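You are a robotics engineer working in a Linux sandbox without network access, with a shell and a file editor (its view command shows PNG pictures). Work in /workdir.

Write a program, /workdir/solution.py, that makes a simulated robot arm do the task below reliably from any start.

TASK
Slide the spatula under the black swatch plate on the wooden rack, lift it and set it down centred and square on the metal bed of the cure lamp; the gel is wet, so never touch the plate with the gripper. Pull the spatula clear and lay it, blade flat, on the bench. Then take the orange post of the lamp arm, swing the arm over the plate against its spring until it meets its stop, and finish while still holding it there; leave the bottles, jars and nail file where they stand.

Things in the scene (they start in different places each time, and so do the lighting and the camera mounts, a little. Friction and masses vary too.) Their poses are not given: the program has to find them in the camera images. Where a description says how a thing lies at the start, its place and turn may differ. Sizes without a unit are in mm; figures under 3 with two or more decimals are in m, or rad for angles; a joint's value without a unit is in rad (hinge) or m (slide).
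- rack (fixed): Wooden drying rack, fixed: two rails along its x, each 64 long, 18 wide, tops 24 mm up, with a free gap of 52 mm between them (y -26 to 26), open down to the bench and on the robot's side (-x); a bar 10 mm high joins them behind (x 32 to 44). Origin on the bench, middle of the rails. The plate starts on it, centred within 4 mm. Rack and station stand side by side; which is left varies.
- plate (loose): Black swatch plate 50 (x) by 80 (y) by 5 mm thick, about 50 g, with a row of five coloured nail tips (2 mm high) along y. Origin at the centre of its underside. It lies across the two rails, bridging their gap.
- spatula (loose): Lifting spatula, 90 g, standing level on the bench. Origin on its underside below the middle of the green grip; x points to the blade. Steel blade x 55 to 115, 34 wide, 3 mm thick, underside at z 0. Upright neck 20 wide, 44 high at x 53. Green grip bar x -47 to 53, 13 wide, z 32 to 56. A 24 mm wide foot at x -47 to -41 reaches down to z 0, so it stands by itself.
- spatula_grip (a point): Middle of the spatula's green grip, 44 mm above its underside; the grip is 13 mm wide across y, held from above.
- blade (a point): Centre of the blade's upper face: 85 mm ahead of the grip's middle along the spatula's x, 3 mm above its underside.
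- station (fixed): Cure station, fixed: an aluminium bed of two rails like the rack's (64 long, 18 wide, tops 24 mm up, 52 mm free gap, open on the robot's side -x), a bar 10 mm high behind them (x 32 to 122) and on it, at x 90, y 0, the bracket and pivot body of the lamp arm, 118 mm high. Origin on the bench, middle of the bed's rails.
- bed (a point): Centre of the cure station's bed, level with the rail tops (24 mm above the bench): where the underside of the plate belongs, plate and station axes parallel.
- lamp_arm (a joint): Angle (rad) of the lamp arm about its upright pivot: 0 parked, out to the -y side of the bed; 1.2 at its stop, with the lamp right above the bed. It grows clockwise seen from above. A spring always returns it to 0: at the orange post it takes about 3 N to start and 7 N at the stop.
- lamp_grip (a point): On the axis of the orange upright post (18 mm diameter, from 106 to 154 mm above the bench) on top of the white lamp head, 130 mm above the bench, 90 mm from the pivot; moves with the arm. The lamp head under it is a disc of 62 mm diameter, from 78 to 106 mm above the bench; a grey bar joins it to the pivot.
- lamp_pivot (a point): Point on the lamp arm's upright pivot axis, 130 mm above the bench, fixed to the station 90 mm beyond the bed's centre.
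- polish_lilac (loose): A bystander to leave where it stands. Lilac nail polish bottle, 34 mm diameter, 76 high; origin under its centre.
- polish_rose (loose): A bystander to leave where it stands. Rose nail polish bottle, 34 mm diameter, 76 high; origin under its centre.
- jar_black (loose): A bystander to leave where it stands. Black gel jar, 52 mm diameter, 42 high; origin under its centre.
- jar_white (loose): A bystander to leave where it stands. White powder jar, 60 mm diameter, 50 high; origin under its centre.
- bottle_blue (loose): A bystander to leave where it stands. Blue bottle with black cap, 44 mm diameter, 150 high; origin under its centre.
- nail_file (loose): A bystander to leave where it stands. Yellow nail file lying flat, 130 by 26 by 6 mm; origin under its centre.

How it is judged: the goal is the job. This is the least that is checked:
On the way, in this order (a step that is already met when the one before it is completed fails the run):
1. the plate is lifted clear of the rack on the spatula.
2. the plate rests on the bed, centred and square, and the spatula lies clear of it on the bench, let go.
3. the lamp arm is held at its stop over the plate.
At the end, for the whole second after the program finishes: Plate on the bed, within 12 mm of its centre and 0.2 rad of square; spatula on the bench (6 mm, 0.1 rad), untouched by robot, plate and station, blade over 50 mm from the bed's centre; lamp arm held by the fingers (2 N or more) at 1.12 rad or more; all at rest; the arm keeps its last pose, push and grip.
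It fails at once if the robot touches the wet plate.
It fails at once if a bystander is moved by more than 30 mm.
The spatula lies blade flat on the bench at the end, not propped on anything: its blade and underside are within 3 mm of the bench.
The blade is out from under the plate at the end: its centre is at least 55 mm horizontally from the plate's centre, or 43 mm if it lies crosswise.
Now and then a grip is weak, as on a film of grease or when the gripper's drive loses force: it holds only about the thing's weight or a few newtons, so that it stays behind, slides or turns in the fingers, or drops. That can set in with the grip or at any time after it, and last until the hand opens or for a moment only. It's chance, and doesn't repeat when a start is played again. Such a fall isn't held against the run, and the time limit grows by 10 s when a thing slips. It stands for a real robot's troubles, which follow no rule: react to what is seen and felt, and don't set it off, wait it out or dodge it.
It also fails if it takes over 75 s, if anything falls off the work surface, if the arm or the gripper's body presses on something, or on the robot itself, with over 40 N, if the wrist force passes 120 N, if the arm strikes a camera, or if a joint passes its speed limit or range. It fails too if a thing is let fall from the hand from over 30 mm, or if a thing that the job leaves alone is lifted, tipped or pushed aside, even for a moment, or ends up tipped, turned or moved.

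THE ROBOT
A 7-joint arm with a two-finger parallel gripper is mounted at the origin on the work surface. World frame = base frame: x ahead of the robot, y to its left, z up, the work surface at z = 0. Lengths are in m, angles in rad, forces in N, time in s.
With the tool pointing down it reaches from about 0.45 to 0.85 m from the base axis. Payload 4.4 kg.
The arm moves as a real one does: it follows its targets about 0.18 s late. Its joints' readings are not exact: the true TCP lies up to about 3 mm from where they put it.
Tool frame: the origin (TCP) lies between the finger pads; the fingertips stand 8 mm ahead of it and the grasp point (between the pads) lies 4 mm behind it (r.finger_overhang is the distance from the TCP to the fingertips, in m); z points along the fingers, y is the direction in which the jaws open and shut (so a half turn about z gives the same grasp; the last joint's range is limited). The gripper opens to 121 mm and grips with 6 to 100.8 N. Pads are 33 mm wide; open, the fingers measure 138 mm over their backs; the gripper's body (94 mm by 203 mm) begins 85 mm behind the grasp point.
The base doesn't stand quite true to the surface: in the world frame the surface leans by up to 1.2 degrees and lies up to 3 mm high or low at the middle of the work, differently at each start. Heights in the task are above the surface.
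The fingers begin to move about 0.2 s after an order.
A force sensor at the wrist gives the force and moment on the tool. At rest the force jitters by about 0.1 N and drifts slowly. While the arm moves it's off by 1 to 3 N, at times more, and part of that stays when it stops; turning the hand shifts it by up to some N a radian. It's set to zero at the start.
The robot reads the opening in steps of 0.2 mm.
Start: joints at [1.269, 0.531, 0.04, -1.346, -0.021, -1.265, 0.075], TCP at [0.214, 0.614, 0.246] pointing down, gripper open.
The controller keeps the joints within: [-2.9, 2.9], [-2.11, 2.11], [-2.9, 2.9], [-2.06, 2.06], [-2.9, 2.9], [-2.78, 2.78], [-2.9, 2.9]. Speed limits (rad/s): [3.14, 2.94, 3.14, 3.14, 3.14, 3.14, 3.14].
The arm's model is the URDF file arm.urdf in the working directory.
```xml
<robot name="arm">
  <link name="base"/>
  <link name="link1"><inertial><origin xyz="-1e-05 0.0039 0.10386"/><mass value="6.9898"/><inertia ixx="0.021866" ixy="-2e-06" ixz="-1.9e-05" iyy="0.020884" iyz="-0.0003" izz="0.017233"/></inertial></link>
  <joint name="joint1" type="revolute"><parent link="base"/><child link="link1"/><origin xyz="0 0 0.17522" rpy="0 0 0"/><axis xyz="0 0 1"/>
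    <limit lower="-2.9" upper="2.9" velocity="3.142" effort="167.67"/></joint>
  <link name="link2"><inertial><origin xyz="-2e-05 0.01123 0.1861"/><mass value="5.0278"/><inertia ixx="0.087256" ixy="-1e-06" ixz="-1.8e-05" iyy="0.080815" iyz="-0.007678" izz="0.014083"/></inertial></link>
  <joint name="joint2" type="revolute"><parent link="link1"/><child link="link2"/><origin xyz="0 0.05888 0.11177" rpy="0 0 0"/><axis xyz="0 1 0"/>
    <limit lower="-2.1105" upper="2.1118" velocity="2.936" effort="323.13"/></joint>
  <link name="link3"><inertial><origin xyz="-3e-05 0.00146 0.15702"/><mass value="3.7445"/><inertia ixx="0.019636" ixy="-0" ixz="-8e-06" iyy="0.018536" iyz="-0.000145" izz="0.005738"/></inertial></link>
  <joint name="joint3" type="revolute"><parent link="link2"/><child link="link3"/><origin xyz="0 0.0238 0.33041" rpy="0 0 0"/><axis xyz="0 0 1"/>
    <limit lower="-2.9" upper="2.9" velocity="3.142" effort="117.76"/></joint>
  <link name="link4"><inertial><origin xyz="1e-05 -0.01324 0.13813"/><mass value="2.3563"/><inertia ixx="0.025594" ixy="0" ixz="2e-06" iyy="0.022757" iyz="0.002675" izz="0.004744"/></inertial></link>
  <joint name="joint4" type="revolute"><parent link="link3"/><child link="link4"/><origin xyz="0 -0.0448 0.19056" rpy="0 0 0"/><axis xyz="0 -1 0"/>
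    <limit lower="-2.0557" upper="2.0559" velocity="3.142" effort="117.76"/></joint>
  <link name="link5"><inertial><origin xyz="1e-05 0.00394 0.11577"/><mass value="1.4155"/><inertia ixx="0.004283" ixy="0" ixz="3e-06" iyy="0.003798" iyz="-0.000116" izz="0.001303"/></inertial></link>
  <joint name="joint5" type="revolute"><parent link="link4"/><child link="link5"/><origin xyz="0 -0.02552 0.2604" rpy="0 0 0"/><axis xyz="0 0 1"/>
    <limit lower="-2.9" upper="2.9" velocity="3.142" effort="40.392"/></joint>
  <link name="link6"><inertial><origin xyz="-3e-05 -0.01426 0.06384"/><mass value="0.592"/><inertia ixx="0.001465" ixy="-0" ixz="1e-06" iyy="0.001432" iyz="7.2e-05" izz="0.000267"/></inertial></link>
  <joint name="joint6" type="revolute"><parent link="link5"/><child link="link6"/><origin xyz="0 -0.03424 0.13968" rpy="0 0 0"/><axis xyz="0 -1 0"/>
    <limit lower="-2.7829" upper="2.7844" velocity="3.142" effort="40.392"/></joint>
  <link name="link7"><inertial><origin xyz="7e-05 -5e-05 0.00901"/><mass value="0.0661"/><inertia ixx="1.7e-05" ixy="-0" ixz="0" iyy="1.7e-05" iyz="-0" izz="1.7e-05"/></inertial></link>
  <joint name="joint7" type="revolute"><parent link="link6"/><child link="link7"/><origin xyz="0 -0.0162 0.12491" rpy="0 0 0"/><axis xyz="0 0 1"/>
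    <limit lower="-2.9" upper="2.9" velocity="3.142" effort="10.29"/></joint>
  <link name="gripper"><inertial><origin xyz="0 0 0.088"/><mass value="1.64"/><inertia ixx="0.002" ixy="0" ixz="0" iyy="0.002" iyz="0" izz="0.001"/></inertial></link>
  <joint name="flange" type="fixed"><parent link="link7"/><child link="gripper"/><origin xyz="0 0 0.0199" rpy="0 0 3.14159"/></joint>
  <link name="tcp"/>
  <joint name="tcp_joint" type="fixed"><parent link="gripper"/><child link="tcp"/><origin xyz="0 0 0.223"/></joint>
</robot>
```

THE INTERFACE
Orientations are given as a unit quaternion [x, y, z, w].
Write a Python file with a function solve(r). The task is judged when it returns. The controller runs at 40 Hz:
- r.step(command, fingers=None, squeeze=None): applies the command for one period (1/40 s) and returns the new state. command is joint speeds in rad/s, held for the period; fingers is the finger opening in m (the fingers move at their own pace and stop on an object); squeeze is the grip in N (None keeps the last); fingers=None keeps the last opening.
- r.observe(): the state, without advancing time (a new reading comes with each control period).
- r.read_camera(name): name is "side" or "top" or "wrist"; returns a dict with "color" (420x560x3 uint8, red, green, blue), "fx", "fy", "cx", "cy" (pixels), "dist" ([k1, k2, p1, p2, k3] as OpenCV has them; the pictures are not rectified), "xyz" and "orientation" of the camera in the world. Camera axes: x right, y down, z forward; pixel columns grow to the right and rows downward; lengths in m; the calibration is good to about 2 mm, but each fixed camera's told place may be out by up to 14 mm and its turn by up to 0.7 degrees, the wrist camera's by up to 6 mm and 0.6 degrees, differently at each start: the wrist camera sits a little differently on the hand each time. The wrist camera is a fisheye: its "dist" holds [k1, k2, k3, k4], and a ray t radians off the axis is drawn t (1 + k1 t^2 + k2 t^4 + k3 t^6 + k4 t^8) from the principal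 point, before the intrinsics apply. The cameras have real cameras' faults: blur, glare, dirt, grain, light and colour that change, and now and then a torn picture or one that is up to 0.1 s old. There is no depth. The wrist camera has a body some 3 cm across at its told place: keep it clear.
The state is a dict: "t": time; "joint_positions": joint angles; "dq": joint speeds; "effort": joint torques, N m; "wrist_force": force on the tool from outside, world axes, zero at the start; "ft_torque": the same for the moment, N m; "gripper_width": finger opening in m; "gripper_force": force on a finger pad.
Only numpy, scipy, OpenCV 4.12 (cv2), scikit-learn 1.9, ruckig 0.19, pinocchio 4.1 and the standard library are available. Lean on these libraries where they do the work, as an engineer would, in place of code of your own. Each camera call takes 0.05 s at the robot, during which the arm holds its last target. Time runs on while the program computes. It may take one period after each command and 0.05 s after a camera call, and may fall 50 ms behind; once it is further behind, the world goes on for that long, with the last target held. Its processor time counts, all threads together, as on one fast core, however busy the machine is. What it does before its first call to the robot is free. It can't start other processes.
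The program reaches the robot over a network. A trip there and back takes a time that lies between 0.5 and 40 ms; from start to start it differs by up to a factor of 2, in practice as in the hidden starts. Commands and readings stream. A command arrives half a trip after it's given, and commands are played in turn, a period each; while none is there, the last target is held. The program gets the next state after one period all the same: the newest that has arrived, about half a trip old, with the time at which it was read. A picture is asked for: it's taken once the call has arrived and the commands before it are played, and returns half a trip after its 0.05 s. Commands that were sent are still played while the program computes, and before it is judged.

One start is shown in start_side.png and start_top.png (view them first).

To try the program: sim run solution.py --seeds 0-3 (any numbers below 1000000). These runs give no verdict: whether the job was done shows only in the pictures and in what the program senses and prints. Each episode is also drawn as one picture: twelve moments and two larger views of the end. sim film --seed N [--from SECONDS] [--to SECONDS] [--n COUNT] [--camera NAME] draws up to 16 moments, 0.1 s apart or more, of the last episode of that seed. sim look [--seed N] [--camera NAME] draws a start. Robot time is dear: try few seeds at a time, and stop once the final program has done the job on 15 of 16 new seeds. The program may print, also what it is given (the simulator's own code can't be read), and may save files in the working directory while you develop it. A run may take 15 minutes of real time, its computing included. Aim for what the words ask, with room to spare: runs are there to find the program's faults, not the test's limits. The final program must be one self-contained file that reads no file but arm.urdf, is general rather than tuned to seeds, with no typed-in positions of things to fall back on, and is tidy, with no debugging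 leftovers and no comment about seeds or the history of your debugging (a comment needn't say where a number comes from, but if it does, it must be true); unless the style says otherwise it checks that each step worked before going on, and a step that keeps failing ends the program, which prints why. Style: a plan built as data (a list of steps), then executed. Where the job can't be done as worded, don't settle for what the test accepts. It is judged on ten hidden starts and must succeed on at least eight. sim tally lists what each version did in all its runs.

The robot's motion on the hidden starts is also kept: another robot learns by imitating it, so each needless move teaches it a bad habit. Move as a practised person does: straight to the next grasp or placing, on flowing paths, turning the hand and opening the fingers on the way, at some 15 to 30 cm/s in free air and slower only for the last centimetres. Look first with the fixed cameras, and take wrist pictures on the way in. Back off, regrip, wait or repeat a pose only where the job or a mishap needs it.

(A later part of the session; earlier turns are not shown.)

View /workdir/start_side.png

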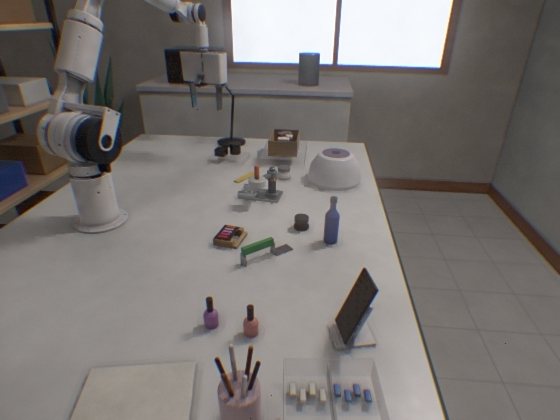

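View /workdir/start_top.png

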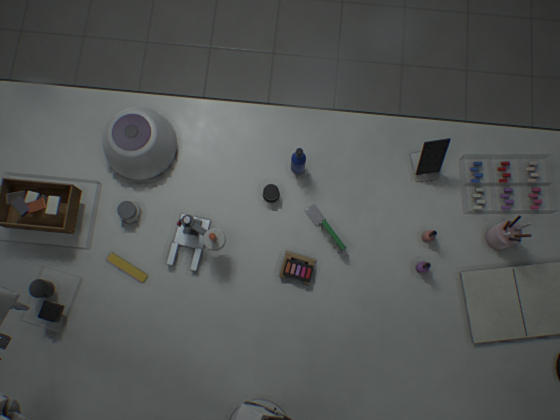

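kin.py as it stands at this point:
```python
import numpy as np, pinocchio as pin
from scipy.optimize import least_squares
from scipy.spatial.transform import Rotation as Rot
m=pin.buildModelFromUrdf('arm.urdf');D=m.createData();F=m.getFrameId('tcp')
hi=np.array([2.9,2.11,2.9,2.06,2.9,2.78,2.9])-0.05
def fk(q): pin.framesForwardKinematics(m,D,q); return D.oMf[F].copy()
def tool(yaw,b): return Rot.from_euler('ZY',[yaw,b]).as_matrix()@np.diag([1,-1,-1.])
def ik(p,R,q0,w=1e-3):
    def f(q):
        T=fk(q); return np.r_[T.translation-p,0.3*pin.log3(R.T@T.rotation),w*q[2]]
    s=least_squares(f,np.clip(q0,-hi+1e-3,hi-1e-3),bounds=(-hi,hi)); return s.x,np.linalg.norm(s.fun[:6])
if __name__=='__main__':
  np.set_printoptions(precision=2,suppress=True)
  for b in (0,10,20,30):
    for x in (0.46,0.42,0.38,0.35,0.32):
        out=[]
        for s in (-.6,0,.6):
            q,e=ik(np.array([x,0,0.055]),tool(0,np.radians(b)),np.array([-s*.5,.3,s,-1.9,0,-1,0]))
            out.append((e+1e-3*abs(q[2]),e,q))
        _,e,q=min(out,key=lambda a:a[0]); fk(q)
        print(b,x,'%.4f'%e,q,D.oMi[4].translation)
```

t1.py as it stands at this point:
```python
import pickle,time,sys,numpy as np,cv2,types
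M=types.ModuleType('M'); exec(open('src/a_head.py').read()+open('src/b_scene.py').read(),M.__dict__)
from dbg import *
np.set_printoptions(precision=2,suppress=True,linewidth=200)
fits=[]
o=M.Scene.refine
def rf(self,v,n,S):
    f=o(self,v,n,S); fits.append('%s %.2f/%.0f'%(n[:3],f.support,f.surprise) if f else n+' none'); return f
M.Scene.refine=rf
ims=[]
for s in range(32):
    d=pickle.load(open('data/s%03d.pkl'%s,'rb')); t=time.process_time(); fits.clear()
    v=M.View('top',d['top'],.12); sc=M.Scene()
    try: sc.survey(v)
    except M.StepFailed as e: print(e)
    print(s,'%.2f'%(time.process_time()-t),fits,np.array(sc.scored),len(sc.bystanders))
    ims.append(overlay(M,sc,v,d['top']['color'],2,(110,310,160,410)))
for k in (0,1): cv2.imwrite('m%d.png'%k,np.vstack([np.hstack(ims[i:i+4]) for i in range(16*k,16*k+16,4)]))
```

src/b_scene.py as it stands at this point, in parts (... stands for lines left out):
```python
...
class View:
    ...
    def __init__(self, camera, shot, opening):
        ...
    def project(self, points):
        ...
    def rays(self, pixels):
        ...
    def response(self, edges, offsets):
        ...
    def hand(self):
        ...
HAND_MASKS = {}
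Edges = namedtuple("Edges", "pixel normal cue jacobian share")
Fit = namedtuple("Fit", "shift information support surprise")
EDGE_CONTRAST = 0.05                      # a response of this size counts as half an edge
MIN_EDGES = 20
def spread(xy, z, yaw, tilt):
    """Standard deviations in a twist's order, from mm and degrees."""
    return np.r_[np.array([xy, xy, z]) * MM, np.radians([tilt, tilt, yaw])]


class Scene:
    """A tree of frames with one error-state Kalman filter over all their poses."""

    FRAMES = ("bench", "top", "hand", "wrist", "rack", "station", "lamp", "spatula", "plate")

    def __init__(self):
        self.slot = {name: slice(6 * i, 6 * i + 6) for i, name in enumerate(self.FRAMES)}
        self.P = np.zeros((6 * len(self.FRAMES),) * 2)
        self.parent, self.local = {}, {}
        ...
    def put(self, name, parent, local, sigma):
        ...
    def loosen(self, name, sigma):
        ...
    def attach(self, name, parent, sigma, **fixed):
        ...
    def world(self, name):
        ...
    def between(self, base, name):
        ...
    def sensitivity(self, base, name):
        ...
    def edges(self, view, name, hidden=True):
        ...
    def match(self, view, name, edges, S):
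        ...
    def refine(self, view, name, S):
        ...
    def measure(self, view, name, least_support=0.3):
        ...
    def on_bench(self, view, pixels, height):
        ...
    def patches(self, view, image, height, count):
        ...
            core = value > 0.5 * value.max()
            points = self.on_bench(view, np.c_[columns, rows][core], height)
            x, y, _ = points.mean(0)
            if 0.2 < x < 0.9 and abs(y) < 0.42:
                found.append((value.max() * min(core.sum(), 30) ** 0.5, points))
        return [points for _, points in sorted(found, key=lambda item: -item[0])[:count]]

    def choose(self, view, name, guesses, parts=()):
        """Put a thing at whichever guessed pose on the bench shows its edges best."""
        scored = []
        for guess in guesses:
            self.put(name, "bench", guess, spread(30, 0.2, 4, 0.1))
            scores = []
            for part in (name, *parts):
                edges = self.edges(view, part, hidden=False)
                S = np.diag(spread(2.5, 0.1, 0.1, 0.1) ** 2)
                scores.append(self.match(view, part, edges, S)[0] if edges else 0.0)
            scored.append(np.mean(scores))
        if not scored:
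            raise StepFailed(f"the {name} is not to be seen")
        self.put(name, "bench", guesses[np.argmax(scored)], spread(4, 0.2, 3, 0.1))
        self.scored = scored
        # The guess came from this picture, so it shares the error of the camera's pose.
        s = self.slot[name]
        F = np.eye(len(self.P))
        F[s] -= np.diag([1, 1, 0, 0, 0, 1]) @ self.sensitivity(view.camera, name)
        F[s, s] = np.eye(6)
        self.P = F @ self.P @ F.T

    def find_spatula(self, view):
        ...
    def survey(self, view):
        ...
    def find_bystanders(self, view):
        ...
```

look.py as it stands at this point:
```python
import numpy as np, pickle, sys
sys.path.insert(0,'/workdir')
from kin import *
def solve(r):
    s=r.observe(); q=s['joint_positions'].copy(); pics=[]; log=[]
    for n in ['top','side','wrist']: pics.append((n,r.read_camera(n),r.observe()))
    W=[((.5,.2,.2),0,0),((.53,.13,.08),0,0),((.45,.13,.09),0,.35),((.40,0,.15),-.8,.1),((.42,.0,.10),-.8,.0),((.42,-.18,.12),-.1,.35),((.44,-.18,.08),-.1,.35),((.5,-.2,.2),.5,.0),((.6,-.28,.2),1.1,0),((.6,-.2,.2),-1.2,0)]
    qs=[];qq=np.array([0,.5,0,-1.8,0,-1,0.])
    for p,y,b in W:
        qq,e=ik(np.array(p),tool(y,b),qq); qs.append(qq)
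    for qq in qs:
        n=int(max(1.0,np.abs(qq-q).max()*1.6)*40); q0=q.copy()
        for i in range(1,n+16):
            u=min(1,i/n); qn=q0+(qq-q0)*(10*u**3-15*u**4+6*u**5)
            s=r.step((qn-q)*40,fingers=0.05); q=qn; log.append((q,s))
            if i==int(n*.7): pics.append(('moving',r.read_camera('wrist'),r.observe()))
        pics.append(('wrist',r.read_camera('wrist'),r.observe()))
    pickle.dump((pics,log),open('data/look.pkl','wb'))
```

```bash
cd /workdir; python - <<'E'
s=open('src/b_scene.py').read()
s=s.replace('("bench", "top", "hand"','("bench", "top", "side", "hand"')
a=s.index('    def choose('); 
s=s[:a]+'''    def rate(self, view, name, play, hidden=False):
        """How well a picture shows a thing's edges within some mm of where it is taken to be."""
        edges = self.edges(view, name, hidden)
        return self.match(view, name, edges, np.diag(spread(play, play, 0.1, 0.1) ** 2))[0] if edges else 0.0

    def choose(self, view, name, guesses, rating):
        """Put a thing at the best rated of some poses on the bench, guessed from a picture."""
        if not guesses:
            raise StepFailed(f"the {name} is not to be seen")
        self.put(name, "bench", pose(), spread(4, 0.2, 3, 0.1))
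        scores = []
        for guess in guesses:
            self.local[name] = guess
            scores.append(rating())
        self.local[name] = guesses[np.argmax(scores)]
        self.scored = scores
        # A guess shares the error of the camera's pose.
        s = self.slot[name]
        F = np.eye(len(self.P))
        F[s] -= np.diag([1, 1, 0, 0, 0, 1]) @ self.sensitivity(view.camera, name)
        F[s, s] = np.eye(6)
        self.P = F @ self.P @ F.T

    def find_spatula(self, view, *witnesses):
        """Find the green grip; the edges of blade, neck and foot tell which way it points."""
        guesses = []
        for points in self.patches(view, view.log @ np.float32(GREEN), GRIP_MIDDLE[2], 2):
            middle = points.mean(0)
            axis = np.linalg.svd(points - middle, full_matrices=False)[2][0]
            ends = np.percentile((points - middle) @ axis, [1, 99])
            lacking = max(0.0, 0.1 - np.ptp(ends)) / 2
            slides = (0.0,) if lacking < 0.008 else (-lacking, 0.0, lacking)
            for sign, slide in itertools.product((1, -1), slides):
                x, y, _ = middle + axis * (ends.mean() + slide - sign * GRIP_MIDDLE[0])
                guesses.append(pose(x, y, yaw=np.arctan2(sign * axis[1], sign * axis[0])))
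        self.choose(view, "spatula", guesses, lambda: self.rate(view, "spatula", 2.5, True)
                    + sum(self.rate(other, "spatula", 4, True) for other in witnesses))

    def survey(self, top, side):
        """Find everything in the fixed cameras' pictures."""
        for view in (top, side):
            self.put(view.camera, None, view.told, spread(7, 7, 0.35, 0.35))
        self.put("plate", "rack", pose(z=RAIL_TOP), spread(2.5, 0.1, 2, 0.1))
        pink = cv2.GaussianBlur(top.log @ np.float32(PINK), (0, 0), 2.0)
        self.choose(top, "rack", [pose(*points.mean(0)[:2], yaw=yaw) * pose(y=y)
                                  for points in self.patches(top, pink, RAIL_TOP + 0.007, 2)
                                  for yaw in np.arange(-0.36, 0.4, 0.12) for y in (0.005, 0.02)],
                    lambda: self.rate(top, "rack", 2.5) + self.rate(top, "plate", 2.5))
        post, rack = apply(lamp_at(0), POST_MIDDLE), self.local["rack"].translation
        posts = [points.mean(0) for points in self.patches(top, top.log @ np.float32(ORANGE), post[2], 8)]
        posts = [p for p in posts if np.linalg.norm((p - rack)[:2]) > 0.08][:3]
        self.put("lamp", "station", lamp_at(0), spread(0.1, 0.1, 0.5, 0.05))
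        self.choose(top, "station", [pose(*p[:2], yaw=yaw) * pose(*-post[:2])
                                     for p in posts for yaw in np.arange(-0.42, 0.45, 0.07)],
                    lambda: self.rate(top, "station", 2.5) + self.rate(top, "lamp", 2.5))
        for name in ("plate", "rack", "station", "lamp"):
            if not self.measure(top, name):
                raise StepFailed(f"the {name} is not to be seen")
        for name in ("lamp", "rack", "station"):
            self.measure(side, name, 0.45)
        self.find_spatula(top, side)
        if not self.measure(top, "spatula", 0.45):
            raise StepFailed("the spatula is not to be seen")
        self.find_bystanders(top)

    def find_bystanders(self, view):
        """The black jar and the blue bottle: the bystanders that stand within the sweep of the work."""
        self.bystanders = [(BOTTLE, pose(*points.mean(0)[:2]))
                           for points in self.patches(view, view.log @ np.float32(BLUE), 0.055, 1)]
        radius = np.hypot(*np.mgrid[-13:14, -13:14]) * view.told.translation[2] / view.K[0, 0]
        inside, ring = radius < 0.024, (radius > 0.028) & (radius < 0.038)
        dark = cv2.filter2D(view.log.mean(2), -1, ring / ring.sum() - inside / inside.sum())
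        taken = [apply(self.between("bench", name), SHAPES[name].centre) for name in ("rack", "station")]
        taken += [apply(self.between("bench", "lamp"), np.zeros(3))]
        taken += [place.translation for _, place in self.bystanders]
        for points in self.patches(view, np.maximum(dark, 0) ** 2 * 2, 0.03, 6):
            middle = points.mean(0)
            if np.ptp(points, axis=0).max() < 0.05 < np.linalg.norm((taken - middle)[:, :2], axis=1).min():
                self.bystanders.append((JAR, pose(*middle[:2])))
                break

    def adopt(self, view, mount, velocity):
        """Take the hand's pose from a wrist picture, which may be a little old."""
        self.put("hand", None, view.told * mount.inverse(), spread(0.7, 0.7, 0.08, 0.08))
        self.P[self.slot["hand"], self.slot["hand"]] += 0.03 ** 2 * np.outer(velocity, velocity)
        if "wrist" not in self.local:
            self.put("wrist", "hand", mount, spread(3, 3, 0.3, 0.3))


'''
open('src/b_scene.py','w').write(s)
E
sed -i "s/sc.survey(v)/sc.survey(v,M.View('side',d['side'],.12))/; s/len(sc.bystanders))/[T.translation[:2] for _,T in sc.bystanders[1:]])/" t1.py; OMP_NUM_THREADS=1 python t1.py
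cat > t2.py <<'E'
exec(open('t1.py').read().split('ims=[]')[0])
from kin import *
pics,log=pickle.load(open('data/look.pkl','rb'))
sc=M.Scene(); sc.survey(M.View('top',pics[0][1],.12),M.View('side',pics[1][1],.12))
mount=fk(pics[2][2]['joint_positions']).inverse()*M.View('wrist',pics[2][1],.1).told
ims=[]
def show(): print('   ',*[n[:3]+str(M.coords(sc.world(n))[:4]*[1e3,1e3,1e3,57.3]) for n in('rack','station','spatula')],'cam',pin.log6(mount.inverse()*sc.local['wrist']).vector*[1e3,1e3,1e3,57,57,57],M.coords(sc.local['bench'])[4:]*57)
for n,c,s in pics[3:]:
    t=time.process_time(); fits.clear()
    v=M.View('wrist',c,s['gripper_width']); J=pin.computeFrameJacobian(m,D,s['joint_positions'],F)
    sc.adopt(v,mount,J@s['dq'])
    r=[sc.measure(v,k) for k in ('plate','rack','spatula','station','lamp')]
    print(n,'%.3f'%(time.process_time()-t),fits,r,pin.log6((v.told*mount.inverse()).inverse()*sc.local['hand']).vector[:3]*1e3,(J@s['dq'])[:3]); show()
    ims.append(overlay(M,sc,v,c['color'],2,(0,270,120,440)))
cv2.imwrite('m.png',np.vstack([np.hstack(ims[i:i+3]) for i in (2,7,12,16)]))
E
OMP_NUM_THREADS=1 python t2.py
```

View /workdir/m.png

```text
0 0.27 ['pla 0.68/1', 'rac 0.46/2', 'sta 0.74/10', 'lam 0.68/4', 'lam 0.64/1', 'rac 0.42/2', 'sta 0.66/4', 'spa 0.86/0'] [1.36 1.02] [array([ 0.78, -0.4 ])]
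1 0.24 ['pla 0.85/0', 'rac 0.72/1', 'sta 0.76/2', 'lam 0.75/1', 'lam 0.66/4', 'rac 0.51/1', 'sta 0.79/1', 'spa 0.83/0'] [0.98 1.38] [array([0.74, 0.01])]
2 0.26 ['pla 0.88/1', 'rac 0.70/1', 'sta 0.79/2', 'lam 0.64/1', 'lam 0.68/2', 'rac 0.46/3', 'sta 0.67/4', 'spa 0.87/0'] [1.45 1.11 0.5  0.63] [array([0.73, 0.  ])]
3 0.26 ['pla 0.81/1', 'rac 0.68/1', 'sta 0.77/2', 'lam 0.72/1', 'lam 0.62/2', 'rac 0.52/5', 'sta 0.69/2', 'spa 0.77/1'] [1.44 1.25] [array([0.71, 0.05])]
4 0.26 ['pla 0.85/1', 'rac 0.75/3', 'sta 0.81/3', 'lam 0.59/2', 'lam 0.58/1', 'rac 0.58/3', 'sta 0.78/2', 'spa 0.81/0'] [1.14 1.47 0.55 0.65] [array([ 0.7 , -0.02])]
5 0.26 ['pla 0.88/4', 'rac 0.65/2', 'sta 0.76/3', 'lam 0.74/0', 'lam 0.55/3', 'rac 0.50/1', 'sta 0.64/1', 'spa 0.83/1'] [1.34 1.07 0.44 0.4  0.35 0.47 0.48 0.55] [array([0.68, 0.03])]
6 0.27 ['pla 0.83/0', 'rac 0.65/1', 'sta 0.67/1', 'lam 0.70/2', 'lam 0.64/1', 'rac 0.45/4', 'sta 0.73/4', 'spa 0.85/0'] [1.5 1.3] [array([0.73, 0.05])]
7 0.25 ['pla 0.86/0', 'rac 0.69/1', 'sta 0.83/3', 'lam 0.73/2', 'lam 0.81/2', 'rac 0.56/1', 'sta 0.73/1', 'spa 0.78/0'] [1.48 1.12 0.46 0.59] [array([ 0.69, -0.  ])]
8 0.26 ['pla 0.88/1', 'rac 0.74/0', 'sta 0.85/4', 'lam 0.63/0', 'lam 0.69/1', 'rac 0.43/0', 'sta 0.67/1', 'spa 0.81/1'] [1.12 1.46 0.52 0.59] [array([0.7 , 0.03])]
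9 0.28 ['pla 0.88/1', 'rac 0.70/0', 'sta 0.79/2', 'lam 0.78/0', 'lam 0.70/4', 'rac 0.35/1', 'sta 0.79/7', 'spa 0.87/0'] [1.09 1.39 0.61 0.61 0.61 0.39 0.45 0.54] [array([0.73, 0.03])]
10 0.26 ['pla 0.86/0', 'rac 0.73/3', 'sta 0.76/1', 'lam 0.68/1', 'lam 0.71/3', 'rac 0.48/2', 'sta 0.55/5', 'spa 0.84/0'] [1.02 1.42 0.58 0.67] [array([0.69, 0.  ])]
11 0.23 ['pla 0.81/1', 'rac 0.69/0', 'sta 0.69/2', 'lam 0.59/1', 'lam 0.53/2', 'rac 0.55/1', 'sta 0.58/2', 'spa 0.77/0'] [1.05 1.33] [array([ 0.67, -0.01])]
12 0.25 ['pla 0.83/1', 'rac 0.70/1', 'sta 0.76/3', 'lam 0.65/1', 'lam 0.72/2', 'rac 0.56/1', 'sta 0.78/1', 'spa 0.75/1'] [1.2  1.46 0.49 0.61] [array([ 0.71, -0.  ])]
13 0.25 ['pla 0.89/0', 'rac 0.70/1', 'sta 0.82/2', 'lam 0.72/1', 'lam 0.71/3', 'rac 0.52/1', 'sta 0.72/2', 'spa 0.65/1'] [1.24 1.15] [array([0.69, 0.02])]
14 0.26 ['pla 0.83/1', 'rac 0.64/1', 'sta 0.77/3', 'lam 0.62/0', 'lam 0.75/2', 'rac 0.50/0', 'sta 0.77/1', 'spa 0.80/0'] [1.12 1.49 0.44 0.36 0.3  0.65 0.62 0.62] [array([0.67, 0.05])]
15 0.25 ['pla 0.82/1', 'rac 0.70/2', 'sta 0.83/5', 'lam 0.66/0', 'lam 0.76/5', 'rac 0.33/2', 'sta 0.84/1', 'spa 0.66/1'] [1.29 1.01 0.49 0.58] [array([0.75, 0.02])]
16 0.24 ['pla 0.85/1', 'rac 0.71/2', 'sta 0.77/4', 'lam 0.60/1', 'lam 0.77/2', 'rac 0.51/1', 'sta 0.77/1', 'spa 0.79/1'] [1.47 1.22 0.48 0.57] [array([ 0.71, -0.03])]
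17 0.25 ['pla 0.85/0', 'rac 0.61/1', 'sta 0.79/2', 'lam 0.67/1', 'lam 0.58/2', 'rac 0.37/1', 'sta 0.65/3', 'spa 0.88/0'] [1.44 1.1  0.52 0.59] [array([0.67, 0.06])]
18 0.25 ['pla 0.85/0', 'rac 0.63/2', 'sta 0.70/5', 'lam 0.69/1', 'lam 0.78/1', 'rac 0.52/2', 'sta 0.81/0', 'spa 0.86/0'] [1.14 1.53] [array([0.67, 0.05])]
19 0.24 ['pla 0.85/1', 'rac 0.67/3', 'sta 0.77/1', 'lam 0.61/1', 'lam 0.74/1', 'rac 0.57/3', 'sta 0.77/1', 'spa 0.83/1'] [1.1  1.48 0.49 0.57] [array([ 0.71, -0.01])]
20 0.26 ['pla 0.82/0', 'rac 0.66/1', 'sta 0.68/4', 'lam 0.58/1', 'lam 0.75/2', 'rac 0.51/3', 'sta 0.80/1', 'spa 0.80/0'] [1.08 1.49 0.48 0.59] [array([ 0.69, -0.01])]
21 0.25 ['pla 0.81/1', 'rac 0.64/1', 'sta 0.77/1', 'lam 0.71/1', 'lam 0.71/3', 'rac 0.49/1', 'sta 0.77/3', 'spa 0.72/2'] [1.34 1.03 0.48 0.6 ] [array([0.74, 0.04])]
22 0.28 ['pla 0.85/1', 'rac 0.66/1', 'sta 0.82/1', 'lam 0.74/1', 'lam 0.71/2', 'rac 0.53/0', 'sta 0.67/3', 'spa 0.69/6'] [0.95 0.91 0.53 1.23 1.31 0.76 0.58 0.75 0.78 0.3  0.57 0.85] [array([ 0.69, -0.01])]
23 0.25 ['pla 0.82/1', 'rac 0.64/2', 'sta 0.89/1', 'lam 0.68/1', 'lam 0.66/2', 'rac 0.49/2', 'sta 0.70/1', 'spa 0.72/1'] [1.11 1.39 0.47 0.56] [array([0.72, 0.  ])]
24 0.26 ['pla 0.89/4', 'rac 0.73/1', 'sta 0.80/2', 'lam 0.71/0', 'lam 0.70/5', 'rac 0.46/0', 'sta 0.71/2', 'spa 0.77/0'] [1.38 1.3 ] [array([ 0.72, -0.01])]
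25 0.26 ['pla 0.79/1', 'rac 0.70/2', 'sta 0.84/3', 'lam 0.68/1', 'lam 0.79/3', 'rac 0.52/2', 'sta 0.72/1', 'spa 0.72/0'] [1.11 1.41 0.61 0.6  0.49 0.44 0.53 0.59] [array([ 0.67, -0.02])]
26 0.24 ['pla 0.87/0', 'rac 0.65/3', 'sta 0.68/4', 'lam 0.62/1', 'lam 0.61/3', 'rac 0.48/1', 'sta 0.75/2', 'spa 0.85/0'] [1.44 1.04 0.52 0.67] [array([0.7 , 0.03])]
27 0.25 ['pla 0.87/0', 'rac 0.67/1', 'sta 0.75/3', 'lam 0.66/1', 'lam 0.69/1', 'rac 0.54/2', 'sta 0.74/2', 'spa 0.71/1'] [1.06 1.39 0.47 0.66] [array([0.7 , 0.03])]
28 0.25 ['pla 0.85/0', 'rac 0.68/1', 'sta 0.86/2', 'lam 0.69/1', 'lam 0.74/2', 'rac 0.50/1', 'sta 0.69/1', 'spa 0.64/2'] [1.28 1.04] [array([0.67, 0.02])]
29 0.26 ['pla 0.84/0', 'rac 0.64/4', 'sta 0.69/1', 'lam 0.66/2', 'lam 0.56/1', 'rac 0.44/2', 'sta 0.56/3', 'spa 0.66/1'] [1.11 1.23 0.48 0.61] [array([0.65, 0.03])]
30 0.26 ['pla 0.88/0', 'rac 0.67/2', 'sta 0.79/3', 'lam 0.67/2', 'lam 0.79/4', 'rac 0.50/1', 'sta 0.82/1', 'spa 0.68/2'] [1.05 1.34 0.48 0.57] [array([0.68, 0.02])]
31 0.26 ['pla 0.85/0', 'rac 0.67/1', 'sta 0.76/4', 'lam 0.64/1', 'lam 0.51/5', 'rac 0.46/1', 'sta 0.55/1', 'spa 0.84/1'] [0.99 1.31 0.48 0.54] [array([0.76, 0.01])]
moving 0.024 ['pla 0.24/2', 'rac 0.14/2', 'spa 0.05/3', 'sta 0.25/3', 'lam 0.10/2'] [False, False, False, False, False] [0. 0. 0.] [0.02 0.65 0.05]
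    rac[591.74 130.82  -0.44  -9.46] sta[ 575.56 -194.31   -1.28   -7.59] spa[419.61  37.45  -0.24 -45.52] cam [ 0.  0.  0.  0. -0. -0.] [0.15 0.15]
wrist 0.022 ['pla 0.71/2', 'rac 0.51/1', 'spa 0.54/1', 'sta 0.66/3', 'lam 0.51/1'] [True, True, True, True, True] [-0.09 -0.01 -0.1 ] [-0.  0.  0.]
    rac[599.68 126.94  -1.4   -9.22] sta[ 584.17 -196.38   -1.95   -7.2 ] spa[426.81  34.12  -0.87 -45.05] cam [-0.17  2.02 -1.5  -0.05 -0.05  0.33] [0.23 0.1 ]
moving 0.020 ['pla 0.54/0', 'rac 0.43/1', 'spa 0.48/1', 'sta 0.61/1', 'lam 0.46/1'] [True, True, True, True, True] [-0.28 -1.16 -1.72] [0.03 0.12 0.19]
    rac[599.54 126.19  -1.77  -9.18] sta[ 583.95 -196.87   -1.84   -7.05] spa[426.36  34.01  -1.02 -44.99] cam [-0.17  2.11 -1.81 -0.04 -0.09  0.37] [0.25 0.02]
wrist 0.017 ['pla 0.75/0', 'rac 0.48/1', 'spatula none', 'sta 0.58/0', 'lam 0.44/2'] [True, True, None, True, True] [-0.02 -0.26 -0.05] [-0.  0.  0.]
    rac[599.47 125.06  -2.22  -9.12] sta[ 583.93 -198.39   -1.88   -7.  ] spa[425.9   32.89  -1.54 -44.97] cam [-0.31  2.29 -2.53 -0.07 -0.04  0.4 ] [ 0.19 -0.05]
moving 0.020 ['pla 0.62/0', 'rac 0.32/4', 'spa 0.29/1', 'sta 0.47/1', 'lam 0.35/2'] [True, True, False, True, True] [ 1.12  0.05 -0.32] [-0.13 -0.    0.01]
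    rac[598.54 124.79  -2.64  -9.09] sta[ 583.18 -198.86   -2.07   -7.01] spa[424.88  32.59  -1.98 -44.96] cam [-0.32  3.1  -2.98 -0.08 -0.06  0.41] [ 0.16 -0.1 ]
wrist 0.021 ['pla 0.71/1', 'rac 0.44/0', 'spa 0.34/3', 'sta 0.53/1', 'lam 0.30/1'] [True, True, True, True, True] [ 0.21  0.45 -0.15] [-0. -0. -0.]
    rac[598.11 125.09  -2.12  -9.22] sta[ 581.95 -198.46   -1.74   -7.12] spa[423.65  33.56  -1.11 -45.04] cam [-0.37  3.44 -3.18 -0.08 -0.09  0.51] [ 0.29 -0.06]
moving 0.021 ['pla 0.18/0', 'rac 0.12/0', 'spa 0.17/2', 'sta 0.08/0', 'lamp none'] [False, False, False, False, None] [0. 0. 0.] [ 0.    0.23 -0.09]
    rac[598.11 125.09  -2.12  -9.22] sta[ 581.95 -198.46   -1.74   -7.12] spa[423.65  33.56  -1.11 -45.04] cam [-0.37  3.44 -3.18 -0.08 -0.09  0.51] [ 0.29 -0.06]
wrist 0.018 ['pla 0.60/3', 'rac 0.46/2', 'spa 0.55/2', 'sta 0.53/2', 'lamp none'] [True, True, True, True, None] [0.08 0.27 0.14] [ 0.  0. -0.]
    rac[601.17 124.18  -1.66  -9.27] sta[ 584.6  -199.54   -1.28   -7.09] spa[426.82  32.46  -1.25 -45.08] cam [ 0.19  1.33 -3.8   0.08 -0.01  0.61] [ 0.1  -0.07]
moving 0.017 ['pla 0.55/1', 'rac 0.43/2', 'spa 0.45/1', 'sta 0.53/1', 'lamp none'] [True, True, True, True, None] [-0.    0.17  0.3 ] [ 0.03 -0.01  0.08]
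    rac[601.54 123.93  -1.63  -9.26] sta[ 584.9  -200.05   -1.21   -7.08] spa[427.27  31.96  -1.25 -45.17] cam [ 0.38  1.12 -3.9   0.09  0.01  0.62] [ 0.08 -0.07]
wrist 0.017 ['pla 0.59/1', 'rac 0.46/1', 'spa 0.41/2', 'sta 0.51/1', 'lamp none'] [True, True, True, True, None] [-0.07  0.25  0.18] [ 0. -0.  0.]
    rac[601.66 123.89  -1.67  -9.24] sta[ 584.99 -200.28   -1.12   -7.08] spa[427.61  31.9   -1.08 -45.31] cam [ 0.38  0.96 -3.91  0.08  0.03  0.62] [ 0.14 -0.09]
moving 0.017 ['pla 0.35/2', 'rac 0.25/3', 'spa 0.29/2', 'sta 0.44/3', 'lamp none'] [True, False, False, True, None] [-0.03 -0.8   0.19] [ 0.07  0.25 -0.04]
    rac[601.69 123.69  -1.53  -9.29] sta[ 584.76 -200.48   -1.11   -7.15] spa[427.55  31.83  -1.05 -45.36] cam [ 0.61  0.79 -4.03  0.06  0.01  0.67] [ 0.11 -0.07]
wrist 0.020 ['pla 0.39/4', 'rac 0.34/4', 'spa 0.50/2', 'sta 0.45/4', 'lam 0.45/5'] [True, True, True, True, True] [0.2  0.43 0.33] [ 0.  0. -0.]
    rac[601.42 123.54  -1.34  -9.34] sta[ 584.33 -200.61   -1.02   -7.14] spa[427.38  31.74  -0.94 -45.39] cam [ 0.97  0.67 -3.98  0.02 -0.01  0.72] [ 0.1  -0.06]
moving 0.020 ['pla 0.34/2', 'rac 0.31/3', 'spa 0.47/3', 'sta 0.39/3', 'lam 0.46/5'] [True, True, True, True, True] [0.55 0.3  0.56] [ 0.05 -0.01  0.05]
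    rac[601.28 123.54  -1.16  -9.33] sta[ 584.17 -200.75   -1.22   -7.1 ] spa[427.29  31.67  -0.96 -45.38] cam [ 1.32  0.59 -3.99 -0.   -0.05  0.73] [0.08 0.  ]
wrist 0.019 ['pla 0.33/3', 'rac 0.28/3', 'spa 0.45/2', 'sta 0.38/2', 'lam 0.48/6'] [True, False, True, True, True] [0.32 0.05 0.2 ] [ 0.  0. -0.]
    rac[601.25 123.35  -1.05  -9.36] sta[ 583.94 -200.94   -1.17   -7.1 ] spa[427.26  31.64  -0.97 -45.41] cam [ 1.45  0.44 -4.05 -0.04 -0.05  0.77] [0.04 0.01]
moving 0.022 ['pla 0.17/2', 'rac 0.22/1', 'spa 0.51/1', 'sta 0.27/2', 'lam 0.13/3'] [False, False, True, False, False] [-0.42 -0.31  1.57] [ 0.05  0.04 -0.2 ]
    rac[601.2  123.4   -0.99  -9.36] sta[ 583.93 -200.89   -1.2    -7.1 ] spa[427.23  31.7   -0.95 -45.39] cam [ 1.43  0.43 -4.06 -0.05 -0.05  0.76] [0.04 0.03]
wrist 0.019 ['pla 0.51/1', 'rac 0.45/1', 'spa 0.61/1', 'sta 0.61/1', 'lam 0.54/3'] [True, True, True, True, True] [-0.04  0.22  0.04] [-0.  0. -0.]
    rac[600.95 123.44  -0.99  -9.36] sta[ 583.72 -200.92   -1.35   -7.14] spa[426.96  31.67  -0.94 -45.33] cam [ 1.51  0.5  -3.96 -0.07 -0.05  0.77] [0.05 0.05]
moving 0.020 ['pla 0.31/1', 'rac 0.25/2', 'spa 0.36/1', 'sta 0.45/1', 'lam 0.20/3'] [True, False, True, True, False] [-0.14 -0.07 -0.12] [-0.    0.2   0.01]
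    rac[600.71 123.47  -0.94  -9.36] sta[ 583.48 -200.8    -1.19   -7.15] spa[426.8   31.75  -0.91 -45.33] cam [ 1.46  0.87 -3.88 -0.05 -0.04  0.78] [0.04 0.03]
wrist 0.020 ['pla 0.44/2', 'rac 0.43/2', 'spa 0.67/1', 'sta 0.59/1', 'lam 0.46/1'] [True, True, True, True, True] [-0.04  0.42 -0.13] [-0.  0.  0.]
    rac[600.41 123.36  -1.01  -9.37] sta[ 583.09 -200.91   -1.19   -7.19] spa[426.48  31.62  -1.01 -45.28] cam [ 1.66  1.24 -3.69 -0.03 -0.04  0.79] [0.02 0.02]
moving 0.020 ['pla 0.00/0', 'rac 0.00/0', 'spa 0.00/0', 'sta 0.57/2', 'lam 0.43/3'] [False, False, False, True, True] [ 0.46 -0.3  -0.07] [-0.02 -0.02  0.  ]
    rac[600.37 123.52  -1.26  -9.41] sta[ 582.77 -200.76   -1.51   -7.23] spa[426.41  31.91  -1.26 -45.32] cam [ 1.51  1.32 -3.31 -0.01 -0.07  0.83] [0.03 0.03]
wrist 0.019 ['pla 0.00/0', 'rac 0.00/0', 'spa 0.00/0', 'sta 0.58/2', 'lam 0.54/2'] [False, False, False, True, True] [ 0.15 -0.55 -0.11] [ 0.  0. -0.]
    rac[600.26 123.72  -1.42  -9.44] sta[ 582.48 -200.52   -1.76   -7.28] spa[426.28  32.23  -1.43 -45.35] cam [ 1.34  1.47 -2.99 -0.   -0.09  0.85] [0.03 0.05]
```

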